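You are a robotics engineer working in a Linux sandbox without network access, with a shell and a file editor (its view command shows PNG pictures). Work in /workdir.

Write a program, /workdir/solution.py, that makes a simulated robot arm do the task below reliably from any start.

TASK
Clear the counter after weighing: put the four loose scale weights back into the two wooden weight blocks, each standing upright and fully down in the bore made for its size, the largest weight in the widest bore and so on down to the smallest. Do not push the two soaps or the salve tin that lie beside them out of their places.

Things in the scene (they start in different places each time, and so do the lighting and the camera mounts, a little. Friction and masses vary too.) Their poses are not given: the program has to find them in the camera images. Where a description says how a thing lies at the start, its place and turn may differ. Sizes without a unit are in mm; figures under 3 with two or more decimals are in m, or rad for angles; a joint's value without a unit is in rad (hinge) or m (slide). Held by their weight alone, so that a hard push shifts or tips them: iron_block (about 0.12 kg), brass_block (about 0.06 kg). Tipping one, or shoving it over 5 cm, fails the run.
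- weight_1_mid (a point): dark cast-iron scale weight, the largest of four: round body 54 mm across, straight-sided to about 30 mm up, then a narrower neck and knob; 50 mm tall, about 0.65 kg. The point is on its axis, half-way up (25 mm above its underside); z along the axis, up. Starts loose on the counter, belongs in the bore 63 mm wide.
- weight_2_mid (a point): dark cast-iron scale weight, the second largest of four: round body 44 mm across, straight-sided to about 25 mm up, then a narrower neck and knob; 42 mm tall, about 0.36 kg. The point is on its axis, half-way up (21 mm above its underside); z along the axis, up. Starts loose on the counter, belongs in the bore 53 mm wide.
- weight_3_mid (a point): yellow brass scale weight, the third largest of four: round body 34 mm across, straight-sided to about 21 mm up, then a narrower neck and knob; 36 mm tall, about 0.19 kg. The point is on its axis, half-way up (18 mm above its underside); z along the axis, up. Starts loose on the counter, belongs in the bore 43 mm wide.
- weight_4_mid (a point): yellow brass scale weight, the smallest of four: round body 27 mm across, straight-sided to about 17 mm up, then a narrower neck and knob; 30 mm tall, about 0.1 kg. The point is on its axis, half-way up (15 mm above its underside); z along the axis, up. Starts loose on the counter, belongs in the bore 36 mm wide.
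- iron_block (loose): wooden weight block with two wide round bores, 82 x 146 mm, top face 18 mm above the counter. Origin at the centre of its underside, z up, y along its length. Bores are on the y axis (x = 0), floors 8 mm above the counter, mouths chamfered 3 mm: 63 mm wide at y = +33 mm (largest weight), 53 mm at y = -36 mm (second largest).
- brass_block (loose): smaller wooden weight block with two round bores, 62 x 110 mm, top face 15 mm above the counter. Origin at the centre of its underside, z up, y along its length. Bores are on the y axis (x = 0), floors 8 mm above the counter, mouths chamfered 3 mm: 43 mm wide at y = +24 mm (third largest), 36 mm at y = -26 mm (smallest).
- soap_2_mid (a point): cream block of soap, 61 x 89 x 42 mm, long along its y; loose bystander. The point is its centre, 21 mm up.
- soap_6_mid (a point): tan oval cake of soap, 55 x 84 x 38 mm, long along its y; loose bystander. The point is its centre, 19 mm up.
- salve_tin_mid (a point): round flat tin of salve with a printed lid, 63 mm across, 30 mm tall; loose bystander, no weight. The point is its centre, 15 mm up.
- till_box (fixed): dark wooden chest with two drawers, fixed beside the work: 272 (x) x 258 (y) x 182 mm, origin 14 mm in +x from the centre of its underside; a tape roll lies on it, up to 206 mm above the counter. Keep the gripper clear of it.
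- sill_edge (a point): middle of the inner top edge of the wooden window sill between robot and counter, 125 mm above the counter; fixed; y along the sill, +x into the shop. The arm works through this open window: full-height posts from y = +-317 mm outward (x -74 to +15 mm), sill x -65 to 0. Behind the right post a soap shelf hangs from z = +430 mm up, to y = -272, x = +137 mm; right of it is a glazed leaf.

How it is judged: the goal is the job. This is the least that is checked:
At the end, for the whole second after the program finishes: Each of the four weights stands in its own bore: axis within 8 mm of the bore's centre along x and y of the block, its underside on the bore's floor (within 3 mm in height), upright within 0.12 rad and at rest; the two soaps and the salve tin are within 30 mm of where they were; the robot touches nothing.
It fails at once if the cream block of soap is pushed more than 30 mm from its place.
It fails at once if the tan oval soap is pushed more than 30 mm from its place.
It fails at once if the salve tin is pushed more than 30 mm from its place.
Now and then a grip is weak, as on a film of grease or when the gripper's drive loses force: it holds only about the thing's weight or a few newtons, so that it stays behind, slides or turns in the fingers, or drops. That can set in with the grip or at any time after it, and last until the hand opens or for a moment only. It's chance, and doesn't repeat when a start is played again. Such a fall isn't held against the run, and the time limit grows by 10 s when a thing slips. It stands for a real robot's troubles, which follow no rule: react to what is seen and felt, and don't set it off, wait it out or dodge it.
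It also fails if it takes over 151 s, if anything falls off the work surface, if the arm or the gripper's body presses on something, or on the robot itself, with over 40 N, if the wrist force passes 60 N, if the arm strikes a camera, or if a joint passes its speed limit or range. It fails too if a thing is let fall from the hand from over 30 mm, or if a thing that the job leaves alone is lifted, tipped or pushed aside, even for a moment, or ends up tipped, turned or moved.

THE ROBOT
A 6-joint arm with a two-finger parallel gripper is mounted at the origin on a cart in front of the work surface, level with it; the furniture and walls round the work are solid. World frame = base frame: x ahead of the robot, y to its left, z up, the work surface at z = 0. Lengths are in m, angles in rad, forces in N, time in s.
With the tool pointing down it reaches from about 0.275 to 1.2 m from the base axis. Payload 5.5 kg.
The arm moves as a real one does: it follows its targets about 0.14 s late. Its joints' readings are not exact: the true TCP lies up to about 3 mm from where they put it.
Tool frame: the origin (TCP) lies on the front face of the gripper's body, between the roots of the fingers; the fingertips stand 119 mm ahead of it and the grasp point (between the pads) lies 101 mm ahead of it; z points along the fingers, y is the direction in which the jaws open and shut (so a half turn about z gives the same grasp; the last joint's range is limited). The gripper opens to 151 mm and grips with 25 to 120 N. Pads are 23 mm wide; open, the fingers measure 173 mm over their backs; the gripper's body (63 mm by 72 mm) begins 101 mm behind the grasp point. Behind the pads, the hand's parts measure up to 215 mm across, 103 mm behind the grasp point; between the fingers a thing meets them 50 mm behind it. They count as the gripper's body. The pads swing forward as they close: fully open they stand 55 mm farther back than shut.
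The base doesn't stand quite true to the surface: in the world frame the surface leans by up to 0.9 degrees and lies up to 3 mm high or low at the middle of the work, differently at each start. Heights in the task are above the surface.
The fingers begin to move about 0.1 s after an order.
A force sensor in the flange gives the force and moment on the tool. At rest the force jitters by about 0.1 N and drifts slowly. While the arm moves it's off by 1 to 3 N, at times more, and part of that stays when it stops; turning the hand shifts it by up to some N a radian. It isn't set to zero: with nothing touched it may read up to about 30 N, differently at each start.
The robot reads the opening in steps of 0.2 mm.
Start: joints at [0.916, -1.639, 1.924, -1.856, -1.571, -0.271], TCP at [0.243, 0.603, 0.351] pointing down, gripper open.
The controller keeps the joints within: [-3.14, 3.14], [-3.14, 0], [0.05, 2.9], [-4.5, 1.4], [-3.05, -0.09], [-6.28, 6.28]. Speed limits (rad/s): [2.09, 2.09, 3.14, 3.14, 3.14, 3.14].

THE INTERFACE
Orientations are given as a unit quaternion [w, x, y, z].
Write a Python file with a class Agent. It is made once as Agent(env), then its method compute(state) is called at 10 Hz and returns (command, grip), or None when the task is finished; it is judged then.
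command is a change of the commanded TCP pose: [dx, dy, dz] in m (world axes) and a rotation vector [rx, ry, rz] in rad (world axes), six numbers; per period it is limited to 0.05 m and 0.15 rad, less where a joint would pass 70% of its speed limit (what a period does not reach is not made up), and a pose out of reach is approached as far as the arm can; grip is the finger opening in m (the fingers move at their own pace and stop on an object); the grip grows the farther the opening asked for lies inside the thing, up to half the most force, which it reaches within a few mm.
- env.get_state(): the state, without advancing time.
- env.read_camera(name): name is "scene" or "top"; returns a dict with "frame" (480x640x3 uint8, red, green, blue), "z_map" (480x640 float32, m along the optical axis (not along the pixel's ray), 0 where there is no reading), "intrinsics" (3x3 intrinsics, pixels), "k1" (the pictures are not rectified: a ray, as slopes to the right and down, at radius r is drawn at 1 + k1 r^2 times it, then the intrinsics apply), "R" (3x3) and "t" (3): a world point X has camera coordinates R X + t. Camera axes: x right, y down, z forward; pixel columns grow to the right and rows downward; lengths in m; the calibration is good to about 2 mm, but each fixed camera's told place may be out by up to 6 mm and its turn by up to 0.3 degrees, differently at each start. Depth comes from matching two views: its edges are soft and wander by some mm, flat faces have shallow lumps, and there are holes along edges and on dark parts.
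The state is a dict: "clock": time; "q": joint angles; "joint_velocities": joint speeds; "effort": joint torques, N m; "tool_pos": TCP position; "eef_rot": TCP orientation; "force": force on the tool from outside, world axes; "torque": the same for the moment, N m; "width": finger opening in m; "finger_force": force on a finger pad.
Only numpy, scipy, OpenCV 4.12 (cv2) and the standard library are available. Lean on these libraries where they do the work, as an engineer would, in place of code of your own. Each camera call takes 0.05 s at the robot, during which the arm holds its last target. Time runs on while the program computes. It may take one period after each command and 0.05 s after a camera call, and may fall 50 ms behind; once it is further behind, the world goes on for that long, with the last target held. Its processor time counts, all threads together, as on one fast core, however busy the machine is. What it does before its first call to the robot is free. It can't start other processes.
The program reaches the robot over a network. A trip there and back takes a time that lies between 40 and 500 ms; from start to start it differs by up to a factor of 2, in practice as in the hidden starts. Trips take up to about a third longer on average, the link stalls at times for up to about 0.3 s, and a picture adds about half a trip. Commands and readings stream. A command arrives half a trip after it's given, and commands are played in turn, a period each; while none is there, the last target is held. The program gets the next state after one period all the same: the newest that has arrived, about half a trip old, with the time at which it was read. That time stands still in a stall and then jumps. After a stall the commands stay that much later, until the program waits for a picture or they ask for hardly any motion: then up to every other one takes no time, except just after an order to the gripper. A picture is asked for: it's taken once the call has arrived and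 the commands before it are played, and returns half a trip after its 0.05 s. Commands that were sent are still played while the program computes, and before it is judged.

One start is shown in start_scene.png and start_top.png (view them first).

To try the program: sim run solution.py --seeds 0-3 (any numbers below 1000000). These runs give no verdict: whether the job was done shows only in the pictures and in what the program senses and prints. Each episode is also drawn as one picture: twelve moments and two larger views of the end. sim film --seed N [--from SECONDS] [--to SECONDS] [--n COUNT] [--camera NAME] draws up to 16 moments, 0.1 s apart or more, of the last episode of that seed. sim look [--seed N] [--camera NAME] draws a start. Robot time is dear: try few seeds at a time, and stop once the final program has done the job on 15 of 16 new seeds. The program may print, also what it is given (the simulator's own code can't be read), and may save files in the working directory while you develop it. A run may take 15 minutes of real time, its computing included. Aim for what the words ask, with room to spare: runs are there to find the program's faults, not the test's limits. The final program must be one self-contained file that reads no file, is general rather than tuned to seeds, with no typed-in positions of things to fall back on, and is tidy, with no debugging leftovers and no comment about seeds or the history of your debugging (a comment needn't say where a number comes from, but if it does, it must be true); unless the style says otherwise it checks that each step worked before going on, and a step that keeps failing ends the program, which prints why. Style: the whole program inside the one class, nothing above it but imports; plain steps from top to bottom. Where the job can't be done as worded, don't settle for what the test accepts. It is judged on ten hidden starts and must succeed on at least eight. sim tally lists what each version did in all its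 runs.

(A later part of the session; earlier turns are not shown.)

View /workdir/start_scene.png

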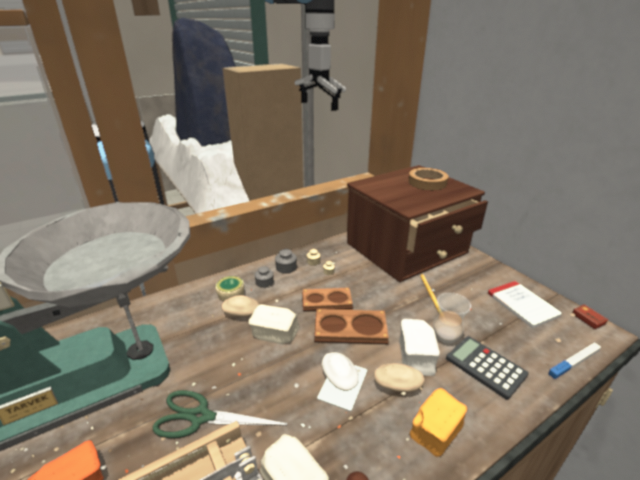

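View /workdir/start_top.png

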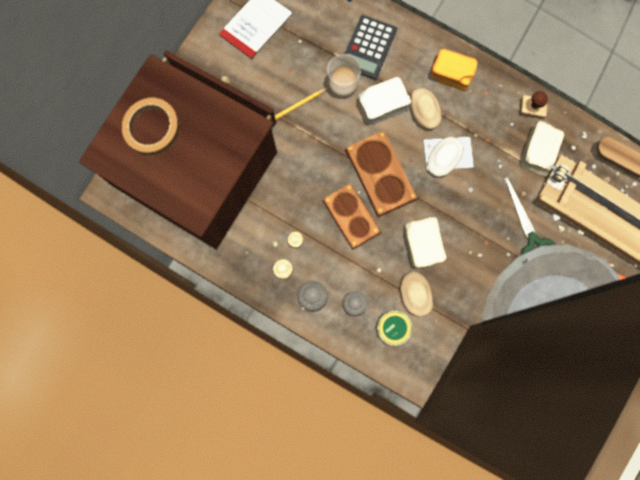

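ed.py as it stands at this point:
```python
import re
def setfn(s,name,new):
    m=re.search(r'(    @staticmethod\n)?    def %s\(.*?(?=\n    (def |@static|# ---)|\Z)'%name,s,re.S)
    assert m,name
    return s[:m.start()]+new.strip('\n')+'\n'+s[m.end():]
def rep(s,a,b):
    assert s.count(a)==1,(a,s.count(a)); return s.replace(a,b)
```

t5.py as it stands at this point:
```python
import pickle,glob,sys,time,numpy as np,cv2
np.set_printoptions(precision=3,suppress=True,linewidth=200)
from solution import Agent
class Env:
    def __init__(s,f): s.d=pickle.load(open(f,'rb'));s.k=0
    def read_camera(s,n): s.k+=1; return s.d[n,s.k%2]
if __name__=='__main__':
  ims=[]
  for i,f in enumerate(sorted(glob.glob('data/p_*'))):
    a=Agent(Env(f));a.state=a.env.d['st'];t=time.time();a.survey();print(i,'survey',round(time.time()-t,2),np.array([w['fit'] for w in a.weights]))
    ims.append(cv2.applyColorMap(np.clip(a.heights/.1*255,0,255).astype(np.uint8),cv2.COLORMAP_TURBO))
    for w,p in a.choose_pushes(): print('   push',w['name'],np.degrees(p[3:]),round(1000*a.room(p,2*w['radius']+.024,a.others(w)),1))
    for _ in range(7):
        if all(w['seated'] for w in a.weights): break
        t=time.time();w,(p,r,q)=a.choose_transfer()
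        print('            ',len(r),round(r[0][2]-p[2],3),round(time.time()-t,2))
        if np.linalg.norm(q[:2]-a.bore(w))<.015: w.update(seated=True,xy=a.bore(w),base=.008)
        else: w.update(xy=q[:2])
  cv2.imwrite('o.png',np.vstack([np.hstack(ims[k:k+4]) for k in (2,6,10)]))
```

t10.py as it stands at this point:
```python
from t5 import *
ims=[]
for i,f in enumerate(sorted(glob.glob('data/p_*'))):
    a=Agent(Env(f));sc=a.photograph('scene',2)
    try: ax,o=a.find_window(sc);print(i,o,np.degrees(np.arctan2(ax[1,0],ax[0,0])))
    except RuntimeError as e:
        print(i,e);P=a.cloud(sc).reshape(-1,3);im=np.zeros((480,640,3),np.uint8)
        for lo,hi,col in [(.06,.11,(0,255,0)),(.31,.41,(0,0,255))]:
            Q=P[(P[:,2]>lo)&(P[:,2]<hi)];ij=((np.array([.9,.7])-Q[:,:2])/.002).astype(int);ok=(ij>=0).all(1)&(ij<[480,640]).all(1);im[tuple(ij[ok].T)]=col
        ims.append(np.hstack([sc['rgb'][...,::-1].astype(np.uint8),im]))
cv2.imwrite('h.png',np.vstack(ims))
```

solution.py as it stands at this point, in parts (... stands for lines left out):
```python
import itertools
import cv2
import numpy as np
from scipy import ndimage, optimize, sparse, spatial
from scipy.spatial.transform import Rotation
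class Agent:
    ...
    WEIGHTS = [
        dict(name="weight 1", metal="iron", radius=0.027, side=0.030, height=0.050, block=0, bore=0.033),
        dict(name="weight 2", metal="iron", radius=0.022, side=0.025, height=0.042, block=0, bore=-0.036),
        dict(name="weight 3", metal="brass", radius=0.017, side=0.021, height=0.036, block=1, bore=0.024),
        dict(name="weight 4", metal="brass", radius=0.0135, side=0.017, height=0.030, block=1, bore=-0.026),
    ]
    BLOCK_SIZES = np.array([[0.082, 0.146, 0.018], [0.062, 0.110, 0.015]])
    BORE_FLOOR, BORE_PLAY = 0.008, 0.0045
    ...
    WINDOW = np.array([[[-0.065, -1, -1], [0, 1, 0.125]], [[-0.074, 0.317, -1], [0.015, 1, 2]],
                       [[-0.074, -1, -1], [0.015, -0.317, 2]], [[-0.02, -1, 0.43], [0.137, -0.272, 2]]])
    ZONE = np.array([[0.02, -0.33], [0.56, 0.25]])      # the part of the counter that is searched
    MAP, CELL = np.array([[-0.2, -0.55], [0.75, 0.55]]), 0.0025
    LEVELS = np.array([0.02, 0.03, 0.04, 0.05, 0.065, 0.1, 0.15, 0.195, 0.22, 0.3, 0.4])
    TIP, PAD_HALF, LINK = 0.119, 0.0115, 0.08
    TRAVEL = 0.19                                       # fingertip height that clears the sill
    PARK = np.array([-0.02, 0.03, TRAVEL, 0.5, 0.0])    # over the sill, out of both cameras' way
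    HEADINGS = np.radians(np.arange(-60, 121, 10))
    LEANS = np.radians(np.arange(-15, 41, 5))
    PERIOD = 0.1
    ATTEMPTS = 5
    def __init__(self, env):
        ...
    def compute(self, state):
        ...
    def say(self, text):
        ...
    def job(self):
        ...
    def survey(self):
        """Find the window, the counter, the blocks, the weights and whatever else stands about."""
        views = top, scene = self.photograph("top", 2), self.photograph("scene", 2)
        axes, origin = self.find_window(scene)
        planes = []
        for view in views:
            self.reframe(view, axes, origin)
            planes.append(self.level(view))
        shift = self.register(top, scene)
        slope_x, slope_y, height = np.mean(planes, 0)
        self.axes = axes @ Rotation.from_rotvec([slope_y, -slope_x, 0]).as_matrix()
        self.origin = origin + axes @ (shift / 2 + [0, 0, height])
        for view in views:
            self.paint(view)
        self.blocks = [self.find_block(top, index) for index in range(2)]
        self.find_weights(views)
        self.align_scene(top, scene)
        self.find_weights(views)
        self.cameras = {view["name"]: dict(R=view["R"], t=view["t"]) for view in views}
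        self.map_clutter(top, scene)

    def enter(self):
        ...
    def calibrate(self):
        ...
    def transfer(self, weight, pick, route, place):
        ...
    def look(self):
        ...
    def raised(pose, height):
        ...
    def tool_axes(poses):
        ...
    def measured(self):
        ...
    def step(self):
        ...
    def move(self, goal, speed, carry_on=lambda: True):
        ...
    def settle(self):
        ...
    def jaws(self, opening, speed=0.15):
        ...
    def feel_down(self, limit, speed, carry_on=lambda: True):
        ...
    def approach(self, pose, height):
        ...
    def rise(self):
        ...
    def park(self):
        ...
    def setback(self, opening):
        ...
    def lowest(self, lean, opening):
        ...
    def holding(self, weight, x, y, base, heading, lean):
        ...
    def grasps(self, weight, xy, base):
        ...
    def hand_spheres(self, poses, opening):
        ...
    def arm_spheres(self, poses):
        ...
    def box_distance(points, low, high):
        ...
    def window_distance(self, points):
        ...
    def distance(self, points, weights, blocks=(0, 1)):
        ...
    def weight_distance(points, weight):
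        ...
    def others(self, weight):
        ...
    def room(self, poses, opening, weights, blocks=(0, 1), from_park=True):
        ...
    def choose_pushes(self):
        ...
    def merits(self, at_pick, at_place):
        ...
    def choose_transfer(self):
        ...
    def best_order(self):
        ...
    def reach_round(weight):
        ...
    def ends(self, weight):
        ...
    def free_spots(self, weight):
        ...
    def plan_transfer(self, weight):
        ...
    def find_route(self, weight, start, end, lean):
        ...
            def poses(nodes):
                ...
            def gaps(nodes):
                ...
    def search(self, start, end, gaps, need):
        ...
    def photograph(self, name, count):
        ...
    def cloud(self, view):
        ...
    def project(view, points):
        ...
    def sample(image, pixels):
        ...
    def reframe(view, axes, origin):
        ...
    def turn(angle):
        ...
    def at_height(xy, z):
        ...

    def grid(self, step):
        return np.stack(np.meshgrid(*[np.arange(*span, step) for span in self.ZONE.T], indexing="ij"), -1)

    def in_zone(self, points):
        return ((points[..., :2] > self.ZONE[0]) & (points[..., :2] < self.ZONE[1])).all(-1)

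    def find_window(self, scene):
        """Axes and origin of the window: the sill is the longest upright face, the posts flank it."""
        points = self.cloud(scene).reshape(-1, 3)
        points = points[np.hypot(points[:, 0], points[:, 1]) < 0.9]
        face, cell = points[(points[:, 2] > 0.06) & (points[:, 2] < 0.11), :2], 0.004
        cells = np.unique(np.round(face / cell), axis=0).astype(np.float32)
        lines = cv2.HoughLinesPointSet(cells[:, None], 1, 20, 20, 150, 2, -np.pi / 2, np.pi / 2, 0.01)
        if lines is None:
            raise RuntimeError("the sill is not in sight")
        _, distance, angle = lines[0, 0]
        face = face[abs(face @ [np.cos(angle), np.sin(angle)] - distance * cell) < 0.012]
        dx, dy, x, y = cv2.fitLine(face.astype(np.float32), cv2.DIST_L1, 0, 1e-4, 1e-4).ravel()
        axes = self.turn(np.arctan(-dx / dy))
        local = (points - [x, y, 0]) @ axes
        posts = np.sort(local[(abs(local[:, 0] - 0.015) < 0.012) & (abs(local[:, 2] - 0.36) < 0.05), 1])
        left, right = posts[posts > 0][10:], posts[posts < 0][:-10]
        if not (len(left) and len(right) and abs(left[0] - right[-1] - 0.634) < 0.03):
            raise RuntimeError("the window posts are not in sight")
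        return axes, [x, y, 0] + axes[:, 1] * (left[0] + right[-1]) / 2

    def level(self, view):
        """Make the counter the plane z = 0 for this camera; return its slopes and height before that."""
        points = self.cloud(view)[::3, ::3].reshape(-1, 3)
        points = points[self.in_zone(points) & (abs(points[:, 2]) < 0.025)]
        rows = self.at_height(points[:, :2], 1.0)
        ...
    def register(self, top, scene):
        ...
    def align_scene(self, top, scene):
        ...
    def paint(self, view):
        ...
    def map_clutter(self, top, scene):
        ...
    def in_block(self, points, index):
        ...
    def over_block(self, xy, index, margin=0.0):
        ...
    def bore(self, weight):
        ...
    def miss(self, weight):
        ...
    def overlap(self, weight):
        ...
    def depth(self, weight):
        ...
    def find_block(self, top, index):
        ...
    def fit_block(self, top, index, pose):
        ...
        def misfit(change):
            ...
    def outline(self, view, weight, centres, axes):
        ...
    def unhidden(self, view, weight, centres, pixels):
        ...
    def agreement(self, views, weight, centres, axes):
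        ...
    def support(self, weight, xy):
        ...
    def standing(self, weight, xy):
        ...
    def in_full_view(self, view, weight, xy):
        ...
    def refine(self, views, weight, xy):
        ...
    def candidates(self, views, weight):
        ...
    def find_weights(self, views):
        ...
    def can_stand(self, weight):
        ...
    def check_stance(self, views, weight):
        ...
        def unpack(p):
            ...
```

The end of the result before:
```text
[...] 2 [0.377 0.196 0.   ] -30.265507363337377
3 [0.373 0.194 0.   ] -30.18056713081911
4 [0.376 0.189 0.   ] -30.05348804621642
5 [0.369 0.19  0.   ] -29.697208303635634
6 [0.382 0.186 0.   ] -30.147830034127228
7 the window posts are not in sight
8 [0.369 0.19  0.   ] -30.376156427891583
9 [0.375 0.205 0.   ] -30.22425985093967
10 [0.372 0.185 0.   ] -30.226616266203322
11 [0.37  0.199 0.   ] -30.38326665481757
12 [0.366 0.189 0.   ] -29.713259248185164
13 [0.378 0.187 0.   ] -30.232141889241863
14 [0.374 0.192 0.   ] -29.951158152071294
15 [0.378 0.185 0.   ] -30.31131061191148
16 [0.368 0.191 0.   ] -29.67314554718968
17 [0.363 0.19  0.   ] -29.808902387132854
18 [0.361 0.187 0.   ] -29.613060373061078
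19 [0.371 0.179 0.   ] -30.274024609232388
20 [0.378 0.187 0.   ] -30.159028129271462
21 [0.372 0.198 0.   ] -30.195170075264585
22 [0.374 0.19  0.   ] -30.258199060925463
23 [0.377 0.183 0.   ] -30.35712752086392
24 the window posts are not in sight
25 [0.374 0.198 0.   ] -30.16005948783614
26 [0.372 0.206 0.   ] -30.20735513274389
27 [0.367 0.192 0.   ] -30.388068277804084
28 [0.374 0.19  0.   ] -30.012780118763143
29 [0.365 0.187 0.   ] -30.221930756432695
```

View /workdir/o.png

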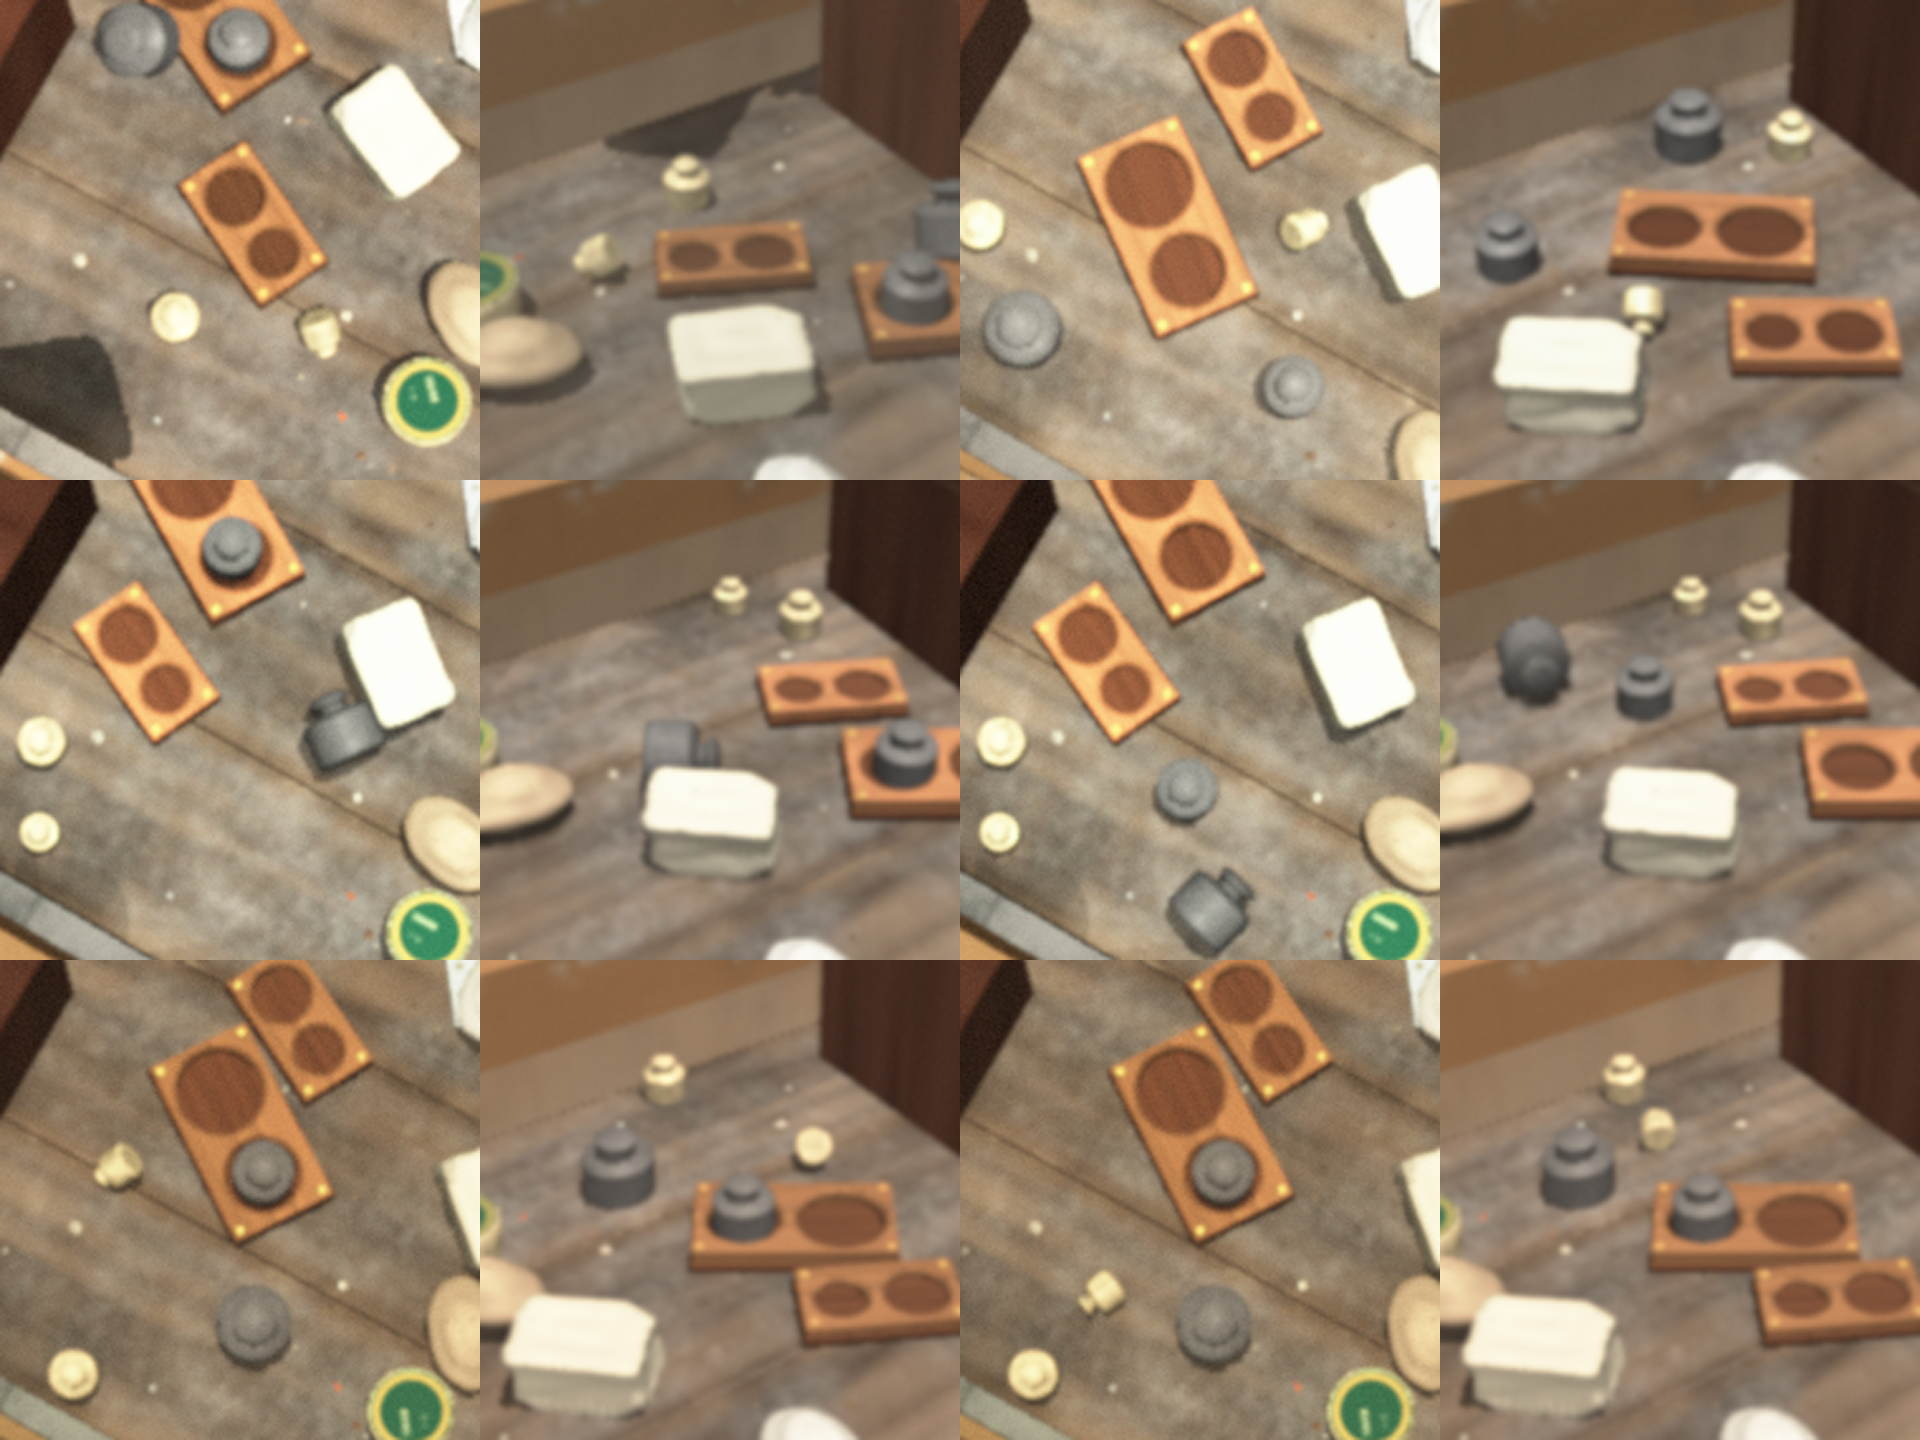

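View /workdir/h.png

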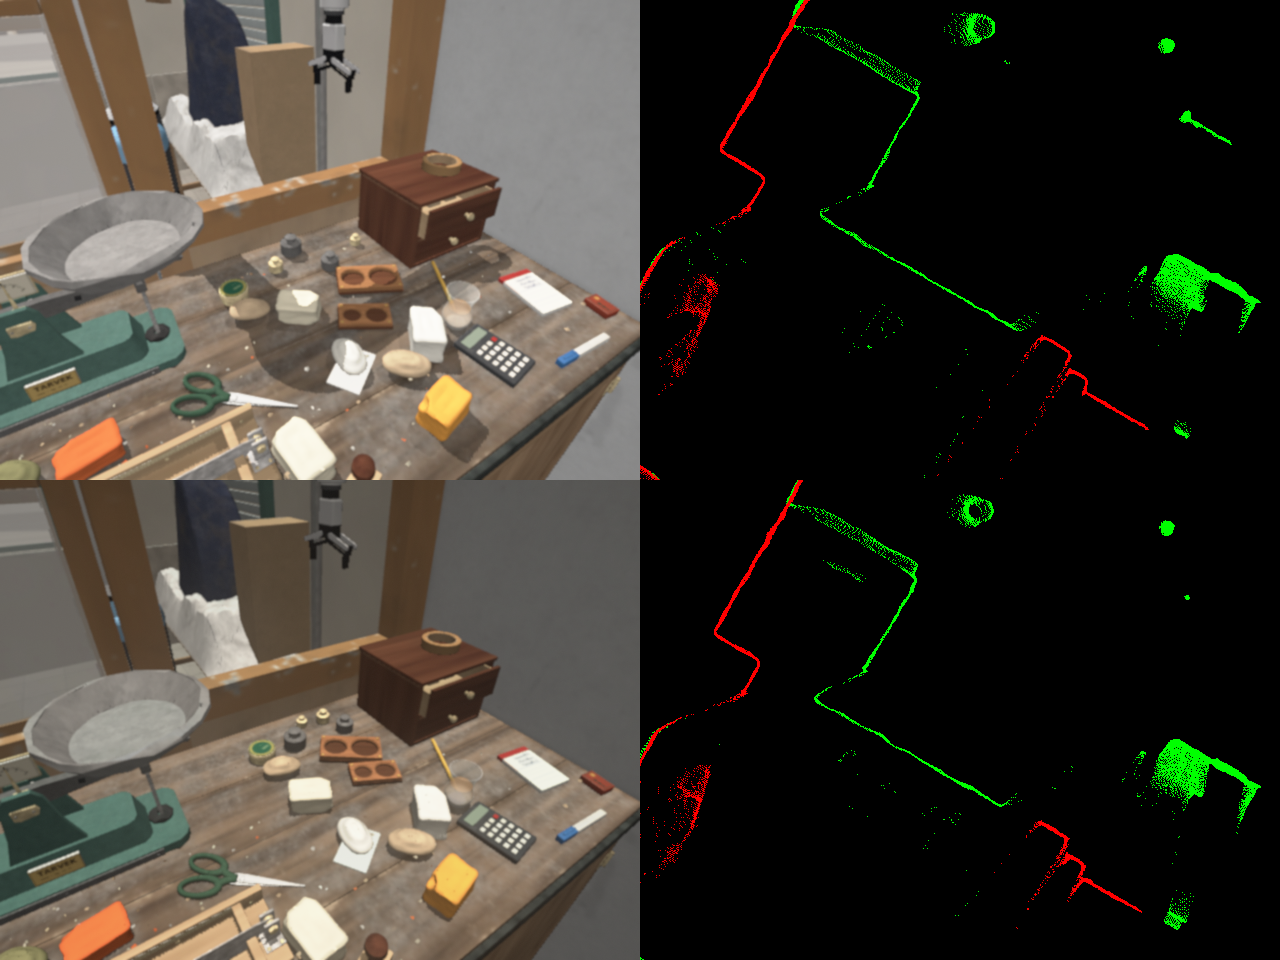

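```bash
cd /workdir; cat > e10.py <<'E'
from ed import *
s=open('solution.py').read()
s=setfn(s,'find_window','''
    def find_window(self, scene):
        """Axes and origin of the window: the sill is the long upright face that has a post at each end."""
        points = self.cloud(scene).reshape(-1, 3)
        points = points[np.hypot(points[:, 0], points[:, 1]) < 0.9]
        faces, cell = points[(points[:, 2] > 0.06) & (points[:, 2] < 0.11), :2], 0.004
        cells = np.unique(np.round(faces / cell), axis=0).astype(np.float32)
        lines = cv2.HoughLinesPointSet(cells[:, None], 100, 20, 20, 150, 2, -np.pi / 2, np.pi / 2, 0.01)
        for _, distance, angle in [] if lines is None else lines[:, 0]:
            face = faces[abs(faces @ [np.cos(angle), np.sin(angle)] - distance * cell) < 0.012]
            dx, dy, x, y = cv2.fitLine(face.astype(np.float32), cv2.DIST_L1, 0, 1e-4, 1e-4).ravel()
            axes = self.turn(np.arctan2(-dx * np.sign(dy), abs(dy)))
            local = (points - [x, y, 0]) @ axes
            posts = np.sort(local[(abs(local[:, 0] - 0.015) < 0.012) & (abs(local[:, 2] - 0.36) < 0.05), 1])
            left, right = posts[posts > 0][10:], posts[posts < 0][:-10]
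            self.dbg.append((round(np.degrees(angle),1), round(distance*cell,3), len(left), len(right), len(left) and len(right) and round(left[0]-right[-1],3)))
            if min(len(left), len(right)) > 100 and abs(left[0] - right[-1] - 0.634) < 0.03:
                return axes, [x, y, 0] + axes[:, 1] * (left[0] + right[-1]) / 2
        raise RuntimeError("the sill and its posts are not in sight")
''')
open('solution.py','w').write(s)
E
python3 e10.py; cat > t10.py <<'E'
from t5 import *
for i,f in enumerate(sorted(glob.glob('data/p_*'))+sorted(glob.glob('old/p_*'))):
    a=Agent(Env(f));a.dbg=[];sc=a.photograph('scene',2)
    try: ax,o=a.find_window(sc);print(i,o,round(np.degrees(np.arctan2(ax[1,0],ax[0,0])),2),[tuple(map(float,d)) for d in a.dbg[:4]],len(a.dbg))
    except RuntimeError as e: print(i,e,[tuple(map(float,d)) for d in a.dbg[:5]])
E
timeout 300 python3 t10.py; sed -i '/self.dbg/d' solution.py; wc -l solution.py
```

```bash
cd /workdir; sed -n 1,520p solution.py
```

```text
0 [0.374 0.181 0.   ] -30.16 [(-30.4, 0.232, 1308.0, 2344.0, 0.633)] 1
1 [0.371 0.181 0.   ] -29.89 [(-29.8, 0.232, 1424.0, 2441.0, 0.636)] 1
2 [0.377 0.196 0.   ] -30.27 [(-31.0, 0.224, 1381.0, 2100.0, 0.639)] 1
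3 [0.373 0.194 0.   ] -30.18 [(-30.4, 0.224, 1364.0, 2231.0, 0.638)] 1
4 [0.376 0.189 0.   ] -30.05 [(-29.8, 0.232, 1383.0, 2261.0, 0.631)] 1
5 [0.369 0.19  0.   ] -29.7 [(-29.8, 0.224, 1325.0, 2103.0, 0.641)] 1
6 [0.382 0.186 0.   ] -30.15 [(-29.8, 0.24, 1454.0, 2306.0, 0.634)] 1
7 [0.374 0.179 0.   ] -29.99 [(-31.6, 0.528, 0.0, 0.0, 0.0), (-30.4, 0.232, 1389.0, 2067.0, 0.634)] 2
8 [0.369 0.19  0.   ] -30.38 [(-29.8, 0.224, 1424.0, 2359.0, 0.639)] 1
9 [0.375 0.205 0.   ] -30.22 [(-29.8, 0.224, 1240.0, 2089.0, 0.645)] 1
10 [0.372 0.185 0.   ] -30.23 [(-31.0, 0.224, 1340.0, 2241.0, 0.639)] 1
11 [0.37  0.199 0.   ] -30.38 [(-31.0, 0.216, 1308.0, 2144.0, 0.643)] 1
12 [0.366 0.189 0.   ] -29.71 [(-29.8, 0.224, 1357.0, 2415.0, 0.639)] 1
13 [0.378 0.187 0.   ] -30.23 [(-30.4, 0.232, 1383.0, 2239.0, 0.636)] 1
14 [0.374 0.192 0.   ] -29.95 [(-29.3, 0.232, 1397.0, 2171.0, 0.635)] 1
15 [0.378 0.185 0.   ] -30.31 [(-30.4, 0.232, 1383.0, 2368.0, 0.633)] 1
16 [0.368 0.191 0.   ] -29.67 [(-29.8, 0.224, 1356.0, 2170.0, 0.642)] 1
17 [0.363 0.19  0.   ] -29.81 [(-29.3, 0.224, 1243.0, 2321.0, 0.639)] 1
18 [0.361 0.187 0.   ] -29.61 [(-29.3, 0.224, 1292.0, 2076.0, 0.642)] 1
19 [0.371 0.179 0.   ] -30.27 [(-29.8, 0.232, 1273.0, 2302.0, 0.633)] 1
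20 [0.378 0.187 0.   ] -30.16 [(-30.4, 0.232, 1410.0, 2184.0, 0.633)] 1
21 [0.372 0.198 0.   ] -30.2 [(-29.8, 0.224, 1304.0, 2265.0, 0.641)] 1
22 [0.374 0.19  0.   ] -30.26 [(-31.0, 0.224, 1403.0, 2268.0, 0.638)] 1
23 [0.377 0.183 0.   ] -30.36 [(-30.4, 0.232, 1342.0, 2230.0, 0.633)] 1
24 [0.367 0.186 0.   ] -30.01 [(-32.1, 0.52, 0.0, 0.0, 0.0), (-30.4, 0.224, 1367.0, 2065.0, 0.642)] 2
25 [0.374 0.198 0.   ] -30.16 [(-29.8, 0.224, 1339.0, 2207.0, 0.638)] 1
26 [0.372 0.206 0.   ] -30.21 [(-30.4, 0.216, 1381.0, 2446.0, 0.646)] 1
27 [0.367 0.192 0.   ] -30.39 [(-29.8, 0.224, 1300.0, 2137.0, 0.642)] 1
28 [0.374 0.19  0.   ] -30.01 [(-29.3, 0.232, 1324.0, 2421.0, 0.636)] 1
29 [0.365 0.187 0.   ] -30.22 [(-29.8, 0.224, 1378.0, 2248.0, 0.645)] 1
30 [0.373 0.186 0.   ] -30.36 [(-31.0, 0.224, 1278.0, 2184.0, 0.637)] 1
31 [0.376 0.188 0.   ] -30.08 [(-29.8, 0.232, 1384.0, 2242.0, 0.637)] 1
32 [0.374 0.186 0.   ] -30.14 [(-29.8, 0.232, 1312.0, 2133.0, 0.635)] 1
33 [0.37  0.186 0.   ] -30.21 [(-30.4, 0.224, 1359.0, 2181.0, 0.634)] 1
34 [0.375 0.191 0.   ] -30.09 [(-29.8, 0.232, 1330.0, 2124.0, 0.637)] 1
35 [0.369 0.191 0.   ] -30.29 [(-29.8, 0.224, 1402.0, 2166.0, 0.639)] 1
36 [0.375 0.181 0.   ] -30.06 [(-30.4, 0.232, 1337.0, 2420.0, 0.633)] 1
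37 [0.369 0.188 0.   ] -30.11 [(-30.4, 0.224, 1259.0, 2285.0, 0.637)] 1
38 [0.375 0.196 0.   ] -30.34 [(-30.4, 0.224, 1331.0, 2445.0, 0.636)] 1
39 [0.378 0.19  0.   ] -30.16 [(-29.8, 0.232, 1364.0, 2410.0, 0.634)] 1
40 [0.375 0.191 0.   ] -30.13 [(-29.3, 0.232, 1445.0, 2220.0, 0.631)] 1
41 [0.368 0.188 0.   ] -30.07 [(-29.8, 0.224, 1385.0, 2367.0, 0.637)] 1
42 [0.376 0.185 0.   ] -29.83 [(-30.4, 0.232, 1378.0, 1997.0, 0.635)] 1
43 [0.37  0.194 0.   ] -30.02 [(-29.8, 0.224, 1410.0, 2152.0, 0.636)] 1
860 solution.py
```

```text
import itertools

import cv2
import numpy as np
from scipy import ndimage, optimize, sparse, spatial
from scipy.spatial.transform import Rotation


class Agent:
    """Puts four scale weights into their bores.

    Everything is worked out in the counter frame: its origin lies on the counter under the middle of
    the sill's inner edge, x points into the shop, y along the sill, z up.
    A hand pose is (x, y, z, heading, lean): where the tips of the shut fingers are, the direction of
    the level jaw axis, and how far the hand leans about that axis. Leaning keeps the pads upright
    and moves the forearm away from the right post and the soap shelf.
    """

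    WEIGHTS = [
        dict(name="weight 1", metal="iron", radius=0.027, side=0.030, height=0.050, block=0, bore=0.033),
        dict(name="weight 2", metal="iron", radius=0.022, side=0.025, height=0.042, block=0, bore=-0.036),
        dict(name="weight 3", metal="brass", radius=0.017, side=0.021, height=0.036, block=1, bore=0.024),
        dict(name="weight 4", metal="brass", radius=0.0135, side=0.017, height=0.030, block=1, bore=-0.026),
    ]
    BLOCK_SIZES = np.array([[0.082, 0.146, 0.018], [0.062, 0.110, 0.015]])
    BORE_FLOOR, BORE_PLAY = 0.008, 0.0045
    # Lower and upper corners of the sill, the left post, the right post and the soap shelf.
    WINDOW = np.array([[[-0.065, -1, -1], [0, 1, 0.125]], [[-0.074, 0.317, -1], [0.015, 1, 2]],
                       [[-0.074, -1, -1], [0.015, -0.317, 2]], [[-0.02, -1, 0.43], [0.137, -0.272, 2]]])
    ZONE = np.array([[0.02, -0.33], [0.56, 0.25]])      # the part of the counter that is searched
    MAP, CELL = np.array([[-0.2, -0.55], [0.75, 0.55]]), 0.0025
    LEVELS = np.array([0.02, 0.03, 0.04, 0.05, 0.065, 0.1, 0.15, 0.195, 0.22, 0.3, 0.4])
    TIP, PAD_HALF, LINK = 0.119, 0.0115, 0.08
    TRAVEL = 0.19                                       # fingertip height that clears the sill
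    PARK = np.array([-0.02, 0.03, TRAVEL, 0.5, 0.0])    # over the sill, out of both cameras' way
    HEADINGS = np.radians(np.arange(-60, 121, 10))
    LEANS = np.radians(np.arange(-15, 41, 5))
    PERIOD = 0.1
    ATTEMPTS = 5

    def __init__(self, env):
        self.env = env
        self.weights = [dict(weight, seated=False, doubtful=False, askew=False, attempts=0) for weight in self.WEIGHTS]
        self.rays, self.cameras = {}, {}
        self.steps = self.job()

    def compute(self, state):
        self.state = state
        try:
            return next(self.steps, None)
        except RuntimeError as reason:
            print(f"Giving up: {reason}")
            return None

    def say(self, text):
        print(f"{self.state['clock']:5.1f} s  {text}")

    # ------------------------------------------------------------------ the job

    def job(self):
        self.survey()
        yield from self.enter()
        yield from self.calibrate()
        while not all(weight["seated"] for weight in self.weights):
            weight, plan = self.choose_transfer()
            weight["attempts"] += 1
            if weight["attempts"] > self.ATTEMPTS:
                raise RuntimeError(f"{weight['name']} is not in its bore after {self.ATTEMPTS} attempts")
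            yield from self.transfer(weight, *plan)
            yield from self.park()
            self.look()
        misses = [round(1000 * float(self.miss(weight)), 1) for weight in self.weights]
        self.say(f"all four weights stand in their bores, {misses} mm off centre")

    def survey(self):
        """Find the window, the counter, the blocks, the weights and whatever else stands about."""
        views = top, scene = self.photograph("top", 2), self.photograph("scene", 2)
        axes, origin = self.find_window(scene)
        planes = []
        for view in views:
            self.reframe(view, axes, origin)
            planes.append(self.level(view))
        shift = self.register(top, scene)
        slope_x, slope_y, height = np.mean(planes, 0)
        self.axes = axes @ Rotation.from_rotvec([slope_y, -slope_x, 0]).as_matrix()
        self.origin = origin + axes @ (shift / 2 + [0, 0, height])
        for view in views:
            self.paint(view)
        self.blocks = [self.find_block(top, index) for index in range(2)]
        self.find_weights(views)
        self.align_scene(top, scene)
        self.find_weights(views)
        self.cameras = {view["name"]: dict(R=view["R"], t=view["t"]) for view in views}
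        self.map_clutter(top, scene)

    def enter(self):
        """Bring the hand from its start to the window."""
        self.sent = self.state["tool_pos"].copy(), Rotation.from_quat(self.state["eef_rot"], scalar_first=True)
        self.pose, self.opening = self.measured(), 0.08
        yield from self.move(self.PARK, 0.35)

    def calibrate(self):
        """Tie the counter frame to the arm.

        Touching the counter gives the height. Closing the jaws loosely round a weight pushes it to a
        place known along the jaw axis; two such pushes, seen by the cameras, give the sideways shift.
        """
        pushes = self.choose_pushes()
        for count, (weight, pose) in enumerate(pushes):
            self.opening = 2 * weight["radius"] + 0.024
            yield from self.approach(pose, weight["height"] + 0.015)
            if count == 0:
                floor = -self.lowest(pose[4], self.opening)
                yield from self.move(self.raised(pose, floor + 0.01 - pose[2]), 0.05)
                contact = yield from self.feel_down(floor - 0.012, 0.0024)
                if contact is None:
                    raise RuntimeError("the fingers did not find the counter")
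                self.origin = self.origin + self.axes[:, 2] * (contact - floor)
                self.pose[2] -= contact - floor
                self.say(f"counter felt {1000 * (contact - floor):+.1f} mm from where it was seen")
            yield from self.move(pose, 0.05)
            yield from self.settle()
            yield from self.jaws(2 * weight["radius"] + 0.0006, 0.04)
            yield from self.jaws(2 * weight["radius"] + 0.016)
            yield from self.rise()
        yield from self.park()
        self.look()
        jaw_axes = np.array([[np.cos(pose[3]), np.sin(pose[3])] for _, pose in pushes])
        misses = [axis @ (pose[:2] - weight["xy"]) for axis, (weight, pose) in zip(jaw_axes, pushes)]
        shift = np.linalg.solve(jaw_axes, misses)
        if np.linalg.norm(shift) > 0.018:
            raise RuntimeError("the pushed weights are not where the hand left them")
        self.origin = self.origin + self.axes[:, :2] @ shift
        self.pose[:2] -= shift
        self.say(f"cameras and arm differ by {np.round(1000 * shift, 1)} mm")

    def transfer(self, weight, pick, route, place):
        """Pick a weight up, carry it and set it down by feel; stop as soon as it is lost."""
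        diameter = 2 * weight["radius"]
        held = lambda: self.state["finger_force"] > 0.5 or self.state["width"] > diameter - 0.002
        self.opening = self.reach_round(weight)
        yield from self.approach(pick, weight["height"] + 0.005)
        yield from self.move(pick, 0.08)
        yield from self.settle()
        yield from self.jaws(diameter - 0.004, 0.06)
        yield from self.move(route[0], 0.08, held)
        yield from self.settle()
        # Feeling starts high enough for a weight that meets the rim or has slid down in the fingers.
        hover = max(self.depth(weight) + 0.005, self.overlap(weight)) + 0.004 * weight["askew"]
        for pose in route[1:] + [self.raised(place, hover)]:
            yield from self.move(pose, 0.13, held)
        contact = yield from self.feel_down(place[2] - 0.008, 0.0035, held)
        yield from self.settle()
        if not held():
            self.say(f"{weight['name']} slipped from the fingers")
        elif contact is None:
            raise RuntimeError(f"{weight['name']} found nothing to stand on")
        else:
            self.say(f"{weight['name']} touched down {1000 * (contact - place[2]):+.1f} mm from the planned height")
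        weight["doubtful"] = weight["askew"] or not held() or contact - place[2] > 0.6 * self.depth(weight)
        yield from self.jaws(diameter + 0.008, 0.06)
        yield from self.rise()

    def look(self):
        """Find the blocks and the weights again and tell which weights are seated."""
        views = [dict(self.photograph(name, 1), **self.cameras[name]) for name in ("top", "scene")]
        for view in views:
            self.paint(view)
        for index, pose in enumerate(self.blocks):
            fit, pose = self.fit_block(views[0], index, pose)
            self.blocks[index] = pose if fit > 0.45 else self.find_block(views[0], index)
        self.find_weights(views)
        for weight in self.weights:
            weight["askew"] = False
            if weight["doubtful"] or weight["fit"] < 0.5 or not self.can_stand(weight):
                self.check_stance(views, weight)
            weight["doubtful"] = weight["askew"]
            weight["seated"] = self.miss(weight) < 0.006 and not weight["askew"]

    # ------------------------------------------------------------------ moving

    @staticmethod
    def raised(pose, height):
        return pose + np.multiply.outer(height, [0, 0, 1, 0, 0])

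    @staticmethod
    def tool_axes(poses):
        heading, lean = poses[..., 3], poses[..., 4]
        y = np.stack([np.cos(heading), np.sin(heading), 0 * heading], -1)
        z = np.stack([np.sin(lean) * np.sin(heading), -np.sin(lean) * np.cos(heading), -np.cos(lean)], -1)
        return np.stack([np.cross(y, z), y, z], -1)

    def measured(self):
        """The hand pose that the arm reports."""
        tool = self.axes.T @ Rotation.from_quat(self.state["eef_rot"], scalar_first=True).as_matrix()
        tip = (self.state["tool_pos"] - self.origin) @ self.axes + self.TIP * tool[:, 2]
        return np.append(tip, [np.arctan2(tool[1, 1], tool[0, 1]), np.arcsin(-tool[2, 0])])

    def step(self):
        """Send one period's command, which takes the arm's target to self.pose."""
        tool = self.tool_axes(self.pose)
        position = self.origin + self.axes @ (self.pose[:3] - self.TIP * tool[:, 2])
        rotation = Rotation.from_matrix(self.axes @ tool)
        command = np.append(position - self.sent[0], (rotation * self.sent[1].inv()).as_rotvec())
        self.sent = position, rotation
        yield command, self.opening

    def move(self, goal, speed, carry_on=lambda: True):
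        """Move smoothly along a straight line at up to `speed`, for as long as `carry_on` allows."""
        start, change = self.pose.copy(), goal - self.pose
        length = np.linalg.norm(change[:3])
        duration = 1.5 * max(length / speed, abs(change[3]) / 1.25, abs(change[4]) / 0.7, np.sqrt(length / 0.7))
        for share in np.linspace(0, 1, int(duration / self.PERIOD) + 2)[1:]:
            if not carry_on():
                return
            self.pose = start + change * share ** 2 * (3 - 2 * share)
            yield from self.step()

    def settle(self):
        """Wait until the arm has come to rest at its target."""
        for _ in range(30):
            yield from self.step()
            if np.linalg.norm(self.measured()[:3] - self.pose[:3]) < 0.002 and abs(self.state["joint_velocities"]).max() < 0.02:
                return
        raise RuntimeError("the arm does not reach its target")

    def jaws(self, opening, speed=0.15):
        """Open or close the fingers and wait until they stand still."""
        while abs(opening - self.opening) > 1e-6:
            self.opening += np.clip(opening - self.opening, -speed * self.PERIOD, speed * self.PERIOD)
            yield from self.step()
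        ordered, widths = self.state["clock"], {}
        for _ in range(30):
            yield from self.step()
            widths[self.state["clock"]] = self.state["width"]
            still = len(widths) > 1 and np.ptp(list(widths.values())[-2:]) < 0.0003
            if still and (abs(self.state["width"] - opening) < 0.001 or self.state["clock"] > ordered + 0.6):
                return

    def feel_down(self, limit, speed, carry_on=lambda: True):
        """Lower the hand slowly; return the height at which it met something, if it did above `limit`.

        The target never runs more than 0.35 s ahead of the arm, which bounds the force if the link stalls.
        """
        yield from self.settle()
        yield from self.step()
        rest, sag = self.state["force"][2], np.clip(self.pose[2] - self.measured()[2], 0, 0.001)
        while self.measured()[2] > limit and carry_on():
            height = self.measured()[2]
            if self.state["force"][2] - rest > 4:
                self.pose[2] = height
                return height
            self.pose[2] = np.clip(height + sag - 0.35 * speed, self.pose[2] - speed * self.PERIOD, self.pose[2])
            yield from self.step()
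        return None

    def approach(self, pose, height):
        """Travel to above a pose and come down to `height` over it."""
        yield from self.move(self.raised(pose, self.TRAVEL - pose[2]), 0.4)
        yield from self.move(self.raised(pose, height), 0.3)

    def rise(self):
        yield from self.move(self.raised(self.pose, self.TRAVEL - self.pose[2]), 0.3)

    def park(self):
        yield from self.move(self.PARK, 0.4)
        yield from self.settle()

    # ------------------------------------------------------------------ planning

    def setback(self, opening):
        """How far the fingertips stand behind their shut position."""
        return self.LINK - np.sqrt(self.LINK ** 2 - opening ** 2 / 4)

    def lowest(self, lean, opening):
        """Height of the fingers' lowest corner over the hand pose."""
        return self.setback(opening) * np.cos(lean) - self.PAD_HALF * abs(np.sin(lean))

    def holding(self, weight, x, y, base, heading, lean):
        """Hand poses that hold a standing weight as low down as its bore allows."""
        diameter = 2 * weight["radius"]
        z = base + self.depth(weight) + 0.0015 - self.lowest(lean, diameter)
        poses = np.stack(np.broadcast_arrays(x, y, z, heading, lean), -1)
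        poses[..., :2] += (0.008 + self.setback(diameter)) * self.tool_axes(poses)[..., :2, 2]
        return poses

    def grasps(self, weight, xy, base):
        """All such poses at one place, by lean and heading."""
        return self.holding(weight, *xy, base, self.HEADINGS, self.LEANS[:, None])

    def hand_spheres(self, poses, opening):
        """Centres and radii of spheres that cover the hand."""
        half, tip = opening / 2, -self.setback(opening)
        finger = [(x, half + 0.006, tip - z, 0.006) for x in (-0.007, 0.007) for z in (0.005, 0.017, 0.029)]
        knuckle, pivot = np.array([0, half + 0.024, tip - 0.066, 0.019]), np.array([0, 0.024, -0.146, 0.024])
        finger += [(0, half + 0.012, tip - 0.045, 0.015), *np.linspace(knuckle, pivot, 5)]
        body = [(0, 0, -z, 0.045) for z in (0.15, 0.19, 0.23, 0.27)]
        spheres = np.vstack([finger, np.multiply(finger, [1, -1, 1, 1]), body])
        return poses[..., None, :3] + spheres[:, :3] @ np.swapaxes(self.tool_axes(poses), -1, -2), spheres[:, 3]

    def arm_spheres(self, poses):
        """Centres and radii of spheres that cover the forearm and the wrist (UR10e link lengths)."""
        along = self.tool_axes(poses)[..., 2] @ self.axes.T
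        wrist = poses[..., :3] @ self.axes.T + self.origin - (self.TIP + 0.2804) * along
        pan = np.arctan2(wrist[..., 1], wrist[..., 0]) - np.arcsin(
            np.minimum(0.174 / np.linalg.norm(wrist[..., :2], axis=-1), 1))
        ahead = np.stack([np.cos(pan), np.sin(pan), 0 * pan], -1)
        left = np.cross([0, 0, 1], ahead)
        link = np.cross(along, left)
        inner = wrist - 0.12 * link / np.linalg.norm(link, axis=-1, keepdims=True)
        out, up = (inner * ahead).sum(-1, keepdims=True), inner[..., 2:] - 0.181
        span = np.hypot(out, up)
        lift = np.arctan2(up, out) + np.arccos(np.clip((0.613 ** 2 + span ** 2 - 0.572 ** 2) / (2 * 0.613 * span), -1, 1))
        elbow = 0.613 * np.cos(lift) * ahead + (0.181 + 0.613 * np.sin(lift)) * [0, 0, 1] + 0.039 * left
        centres = [*np.linspace(elbow, inner - 0.135 * left, 14), inner - 0.165 * left, inner, wrist]
        return (np.stack(centres, -2) - self.origin) @ self.axes, np.append(np.linspace(0.062, 0.048, 14), [0.048] * 3)

    @staticmethod
    def box_distance(points, low, high):
        beyond = np.maximum(low - points, points - high)
        return np.linalg.norm(np.maximum(beyond, 0), axis=-1) + np.minimum(beyond.max(-1), 0)

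    def window_distance(self, points):
        return np.min([self.box_distance(points, *box) for box in self.WINDOW], 0)

    def distance(self, points, weights, blocks=(0, 1)):
        """Distance to the nearest of the window, the clutter and the given weights and blocks."""
        cells = np.clip(np.round((points[..., :2] - self.MAP[0]) / self.CELL).astype(int), 0,
                        np.array(self.clutter.shape[:2]) - 1)
        clutter = np.hypot(self.clutter[cells[..., 0], cells[..., 1]], np.maximum(points[..., 2:] - self.LEVELS, 0))
        clutter = np.where(clutter > 0, clutter, -0.01)
        gaps = [self.window_distance(points), clutter.min(-1), *[self.weight_distance(points, w) for w in weights]]
        for index in blocks:
            size = self.BLOCK_SIZES[index]
            gaps.append(self.box_distance(self.in_block(points, index), size * [-0.5, -0.5, -1], size * [0.5, 0.5, 1]))
        return np.min(gaps, 0)

    @staticmethod
    def weight_distance(points, weight):
        aside = np.linalg.norm(points[..., :2] - weight["xy"], axis=-1) - weight["radius"]
        above = points[..., 2] - weight["base"] - weight["height"]
        return np.hypot(np.maximum(aside, 0), np.maximum(above, 0)) + np.minimum(np.maximum(aside, above), 0)

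    def others(self, weight):
        return [other for other in self.weights if other is not weight]

    def room(self, poses, opening, weights, blocks=(0, 1), from_park=True):
        """Clearance of the hand at each pose, and of the arm, less 5 mm, there and on its way there."""
        centres, radii = self.hand_spheres(poses, opening)
        hand = (self.distance(centres, weights, blocks) - radii).min(-1)
        above = self.raised(poses, self.TRAVEL - poses[..., 2])
        centres, radii = self.arm_spheres(np.stack([poses, above, 0.7 * above + 0.3 * self.PARK] if from_park else [poses]))
        return np.minimum(hand, (self.window_distance(centres) - radii).min((0, -1)) - 0.005)

    def choose_pushes(self):
        """Two roomy poses round different weights, with jaw axes well apart."""
        options = []
        for weight in self.weights:
            poses = self.grasps(weight, weight["xy"], 0.0)
            room = self.room(poses, 2 * weight["radius"] + 0.024, self.others(weight))
            merit = np.minimum(room, 0.014) - 0.006 * abs(poses[..., 4]) + 0.1 * weight["radius"]
            options += [(merit[lean, heading], weight, poses[lean, heading], room[lean, heading])
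                        for heading, lean in enumerate(merit.argmax(0))]
        spread = lambda a, b: abs(np.sin(a[2][3] - b[2][3]))
        pairs = [(a, b) for a, b in itertools.combinations(options, 2) if a[1] is not b[1] and spread(a, b) > 0.6]
        pair = max(pairs, key=lambda p: min(p[0][0], p[1][0]) + 0.1 * (p[0][0] + p[1][0]) + 0.015 * spread(*p))
        if min(option[3] for option in pair) < 0.003:
            raise RuntimeError("there is no room to put the fingers round two of the weights")
        return [option[1:3] for option in sorted(pair, key=lambda option: abs(option[2][4]))]

    def merits(self, at_pick, at_place):
        """Merit of a move by lean, heading at the pick and heading at the place, given the room at both."""
        room = np.minimum(at_pick[:, :, None], at_place[:, None, :])
        merit = (np.minimum(room, 0.012) - 0.008 * abs(self.LEANS)[:, None, None]
                 - 0.002 * abs(self.HEADINGS[:, None] - self.HEADINGS))
        return merit - (room < 0.001) * 0.02

    def choose_transfer(self):
        """The next weight to move and its plan; one that lies on a block or askew comes first."""
        for weight in sorted(self.best_order(), key=lambda weight: not (weight["askew"] or weight["base"] > 0)):
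            plan = self.plan_transfer(weight)
            if plan:
                return weight, plan
        raise RuntimeError("there is no room to move any of the loose weights")

    def best_order(self):
        """The order in which the loose weights are least in each other's way."""
        loose = [weight for weight in self.weights if not weight["seated"]]
        ease = {}
        for weight in loose:
            rest = [other for other in loose if other is not weight]
            seated = [other for other in self.weights if other["seated"]]
            ends = []
            for poses, opening, blocks in self.ends(weight):
                ends.append((self.room(poses, opening, seated, blocks), *self.hand_spheres(poses, opening)))
            line = self.at_height(np.linspace(weight["xy"], self.bore(weight), 15), 0.0)
            for done in itertools.product((False, True), repeat=len(rest)):
                layout = [dict(other, xy=self.bore(other), base=self.BORE_FLOOR) if moved else other
                          for other, moved in zip(rest, done)]
                rooms = [np.min([room] + [(self.weight_distance(centres, other) - radii).min(-1) for other in layout], 0)
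                         for room, centres, radii in ends]
                in_the_way = sum(self.weight_distance(line, other).min() < weight["radius"] + 0.008 for other in layout)
                before = frozenset(other["name"] for other, moved in zip(rest, done) if moved)
                regrasped = min(self.merits(room, room).max() for room in rooms) - 0.005
                merit = max(self.merits(*rooms).max(), regrasped)
                ease[weight["name"], before] = -np.exp(-merit / 0.004) - 0.4 * in_the_way
        total = lambda order: sum(ease[weight["name"], frozenset(other["name"] for other in order[:i])]
                                  for i, weight in enumerate(order))
        return max(itertools.permutations(loose), key=total)

    @staticmethod
    def reach_round(weight):
        """The jaw opening with which to come down round a weight."""
        return 2 * weight["radius"] + (0.022 if weight["askew"] else 0.014)

    def ends(self, weight):
        """Poses, jaw opening and blocks to keep off, for picking a weight and for putting it in its bore."""
        taller = lambda base: np.flatnonzero(self.BLOCK_SIZES[:, 2] > base + self.depth(weight) + 0.0005)
        return [(self.grasps(weight, weight["xy"], weight["base"]), self.reach_round(weight), taller(weight["base"])),
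                (self.grasps(weight, self.bore(weight), self.BORE_FLOOR), 2 * weight["radius"] + 0.008,
                 taller(self.BORE_FLOOR))]

    def free_spots(self, weight):
        """Clear places on the counter, in the top camera's sight, nearest to the weight first."""
        spots = self.grid(0.03).reshape(-1, 2)
        spots = spots[(self.distance(self.at_height(spots, 0.0), self.others(weight)) > weight["radius"] + 0.015)
                      & (spots[:, 0] > 0.09)]
        return spots[np.argsort(np.linalg.norm(spots - weight["xy"], axis=1))][:16]

    def plan_transfer(self, weight):
        """Pick pose, route and place pose, or None.

        The goal is the bore, or a free spot if the weight is askew or no one grasp suits both ends.
        """
        others = self.others(weight)
        (picks, at_pick), (_, at_bore) = [(poses, self.room(poses, opening, others, blocks))
                                          for poses, opening, blocks in self.ends(weight)]
        blocked = any(np.linalg.norm(other["xy"] - self.bore(weight)) < other["radius"] + weight["radius"] + 0.003
                      for other in others)
        if blocked and not (weight["askew"] or weight["base"] > 0):
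            return None
        goals = [] if weight["askew"] or blocked else [(self.bore(weight), self.BORE_FLOOR, at_bore, np.inf)]
        if not goals or np.minimum(at_pick.max(1), at_bore.max(1)).max() < 0.005:
            for spot in self.free_spots(weight):
                at_spot = self.room(self.grasps(weight, spot, 0.0), 2 * weight["radius"] + 0.014, others)
                goals.append((spot, 0.0, at_spot, self.merits(at_spot, at_bore).max()))
        options = []
        for xy, floor, at_goal, onward in goals:
            for lean, merit in enumerate(self.merits(at_pick, at_goal)):
                first, second = np.unravel_index(merit.argmax(), merit.shape)
                room = min(at_pick[lean, first], at_goal[lean, second])
                if room > -0.001 and (onward > -0.01 or weight["askew"]):
                    value = merit.max() if floor else min(merit.max(), onward) + 0.1 * merit.max() - 0.005
                    options.append((value, room, lean, first, second, xy, floor))
        for _, room, lean, first, second, xy, floor in sorted(options, key=lambda option: -option[0])[:4]:
            start, end = np.append(weight["xy"], self.HEADINGS[first]), np.append(xy, self.HEADINGS[second])
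            route = self.find_route(weight, start, end, self.LEANS[lean])
            if route is not None:
                self.say(f"{weight['name']}: to {'its bore' if floor else 'a free spot'}, {1000 * room:.0f} mm of room, "
                         f"{np.degrees([self.LEANS[lean], self.HEADINGS[first], self.HEADINGS[second]])}")
                return picks[lean, first], route, self.grasps(weight, xy, floor)[lean, second]
        return None

    def find_route(self, weight, start, end, lean):
        """Hand poses that take a held weight from one (x, y, heading) to another.

        The weight stays as low as it can and goes round things rather than over them, so that a drop does no harm.
        """
        others = self.others(weight)
        rim = weight["radius"] * self.turn(np.arange(10) * np.pi / 5)[..., 0]
        for underside in (self.BLOCK_SIZES[0, 2] + max(self.overlap(weight), 0.011) + 0.005 * weight["askew"], 0.048, 0.072):
            def poses(nodes):
                return self.holding(weight, nodes[:, 0], nodes[:, 1], underside, nodes[:, 2], lean)

            def gaps(nodes):
                foot = self.at_height(nodes[:, :2], underside - 0.005)[:, None] + rim
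                return np.minimum(self.distance(foot, others, ()).min(1),
                                  self.room(poses(nodes), 2 * weight["radius"], others, (), from_park=False))

            need = np.clip(gaps(np.array([start, end])).min() - 0.001, -0.003, 0.006)
            clear = lambda a, b: gaps(np.linspace(a, b, 25)).min() > need - 0.001
            path = [start, end] if clear(start, end) else self.search(start, end, gaps, need)
            if path is not None:
                kept = [0]
                while kept[-1] < len(path) - 1:
                    kept.append(next(i for i in range(len(path) - 1, kept[-1], -1)
                                     if i == kept[-1] + 1 or clear(path[kept[-1]], path[i])))
                return list(poses(np.array(path)[kept]))
        return None

    def search(self, start, end, gaps, need):
        """Shortest way over a lattice of (x, y, heading) whose nodes are clear, or None."""
        spacing, margin = np.array([0.012, 0.012, 0.3]), np.array([0.07, 0.07, 0.6])
        spans = zip(np.minimum(start, end) - margin, np.maximum(start, end) + margin, spacing)
        nodes = np.stack(np.meshgrid(*[np.arange(*span) for span in spans]), -1).reshape(-1, 3)
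        room = gaps(nodes)
        nodes, room = np.vstack([start, end, nodes[room > need]]), np.append([need, need], room[room > need])
        tolls = 1 + 200 * np.maximum(0.012 - room, 0)
        a, b = spatial.KDTree(nodes / spacing).query_pairs(1.5, output_type="ndarray").T
        costs = (np.linalg.norm((nodes[a] - nodes[b]) / spacing, axis=1) + 1e-6) * (tolls[a] + tolls[b])
        graph = sparse.csr_matrix((costs, (a, b)), shape=(len(nodes),) * 2)
        towards_end = sparse.csgraph.dijkstra(graph, directed=False, indices=1, return_predecessors=True)[1]
        path = [0]
        while path[-1] != 1:
            if towards_end[path[-1]] < 0:
                return None
            path.append(towards_end[path[-1]])
        return nodes[path]

    # ------------------------------------------------------------------ cameras

    def photograph(self, name, count):
        shots = [self.env.read_camera(name) for _ in range(count)]
        view = {key: np.array(shots[0][key], float) for key in ("intrinsics", "k1", "R", "t")}
        if name not in self.rays:
            pixels = np.mgrid[:640, :480].T.reshape(-1, 1, 2).astype(float)
            slopes = cv2.undistortPoints(pixels, view["intrinsics"], np.array([view["k1"], 0, 0, 0]))
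            self.rays[name] = self.at_height(slopes.reshape(480, 640, 2), 1.0)
        depths = np.array([shot["z_map"] for shot in shots])
        depth = depths.sum(0) / np.maximum((depths > 0).sum(0), 1)
```

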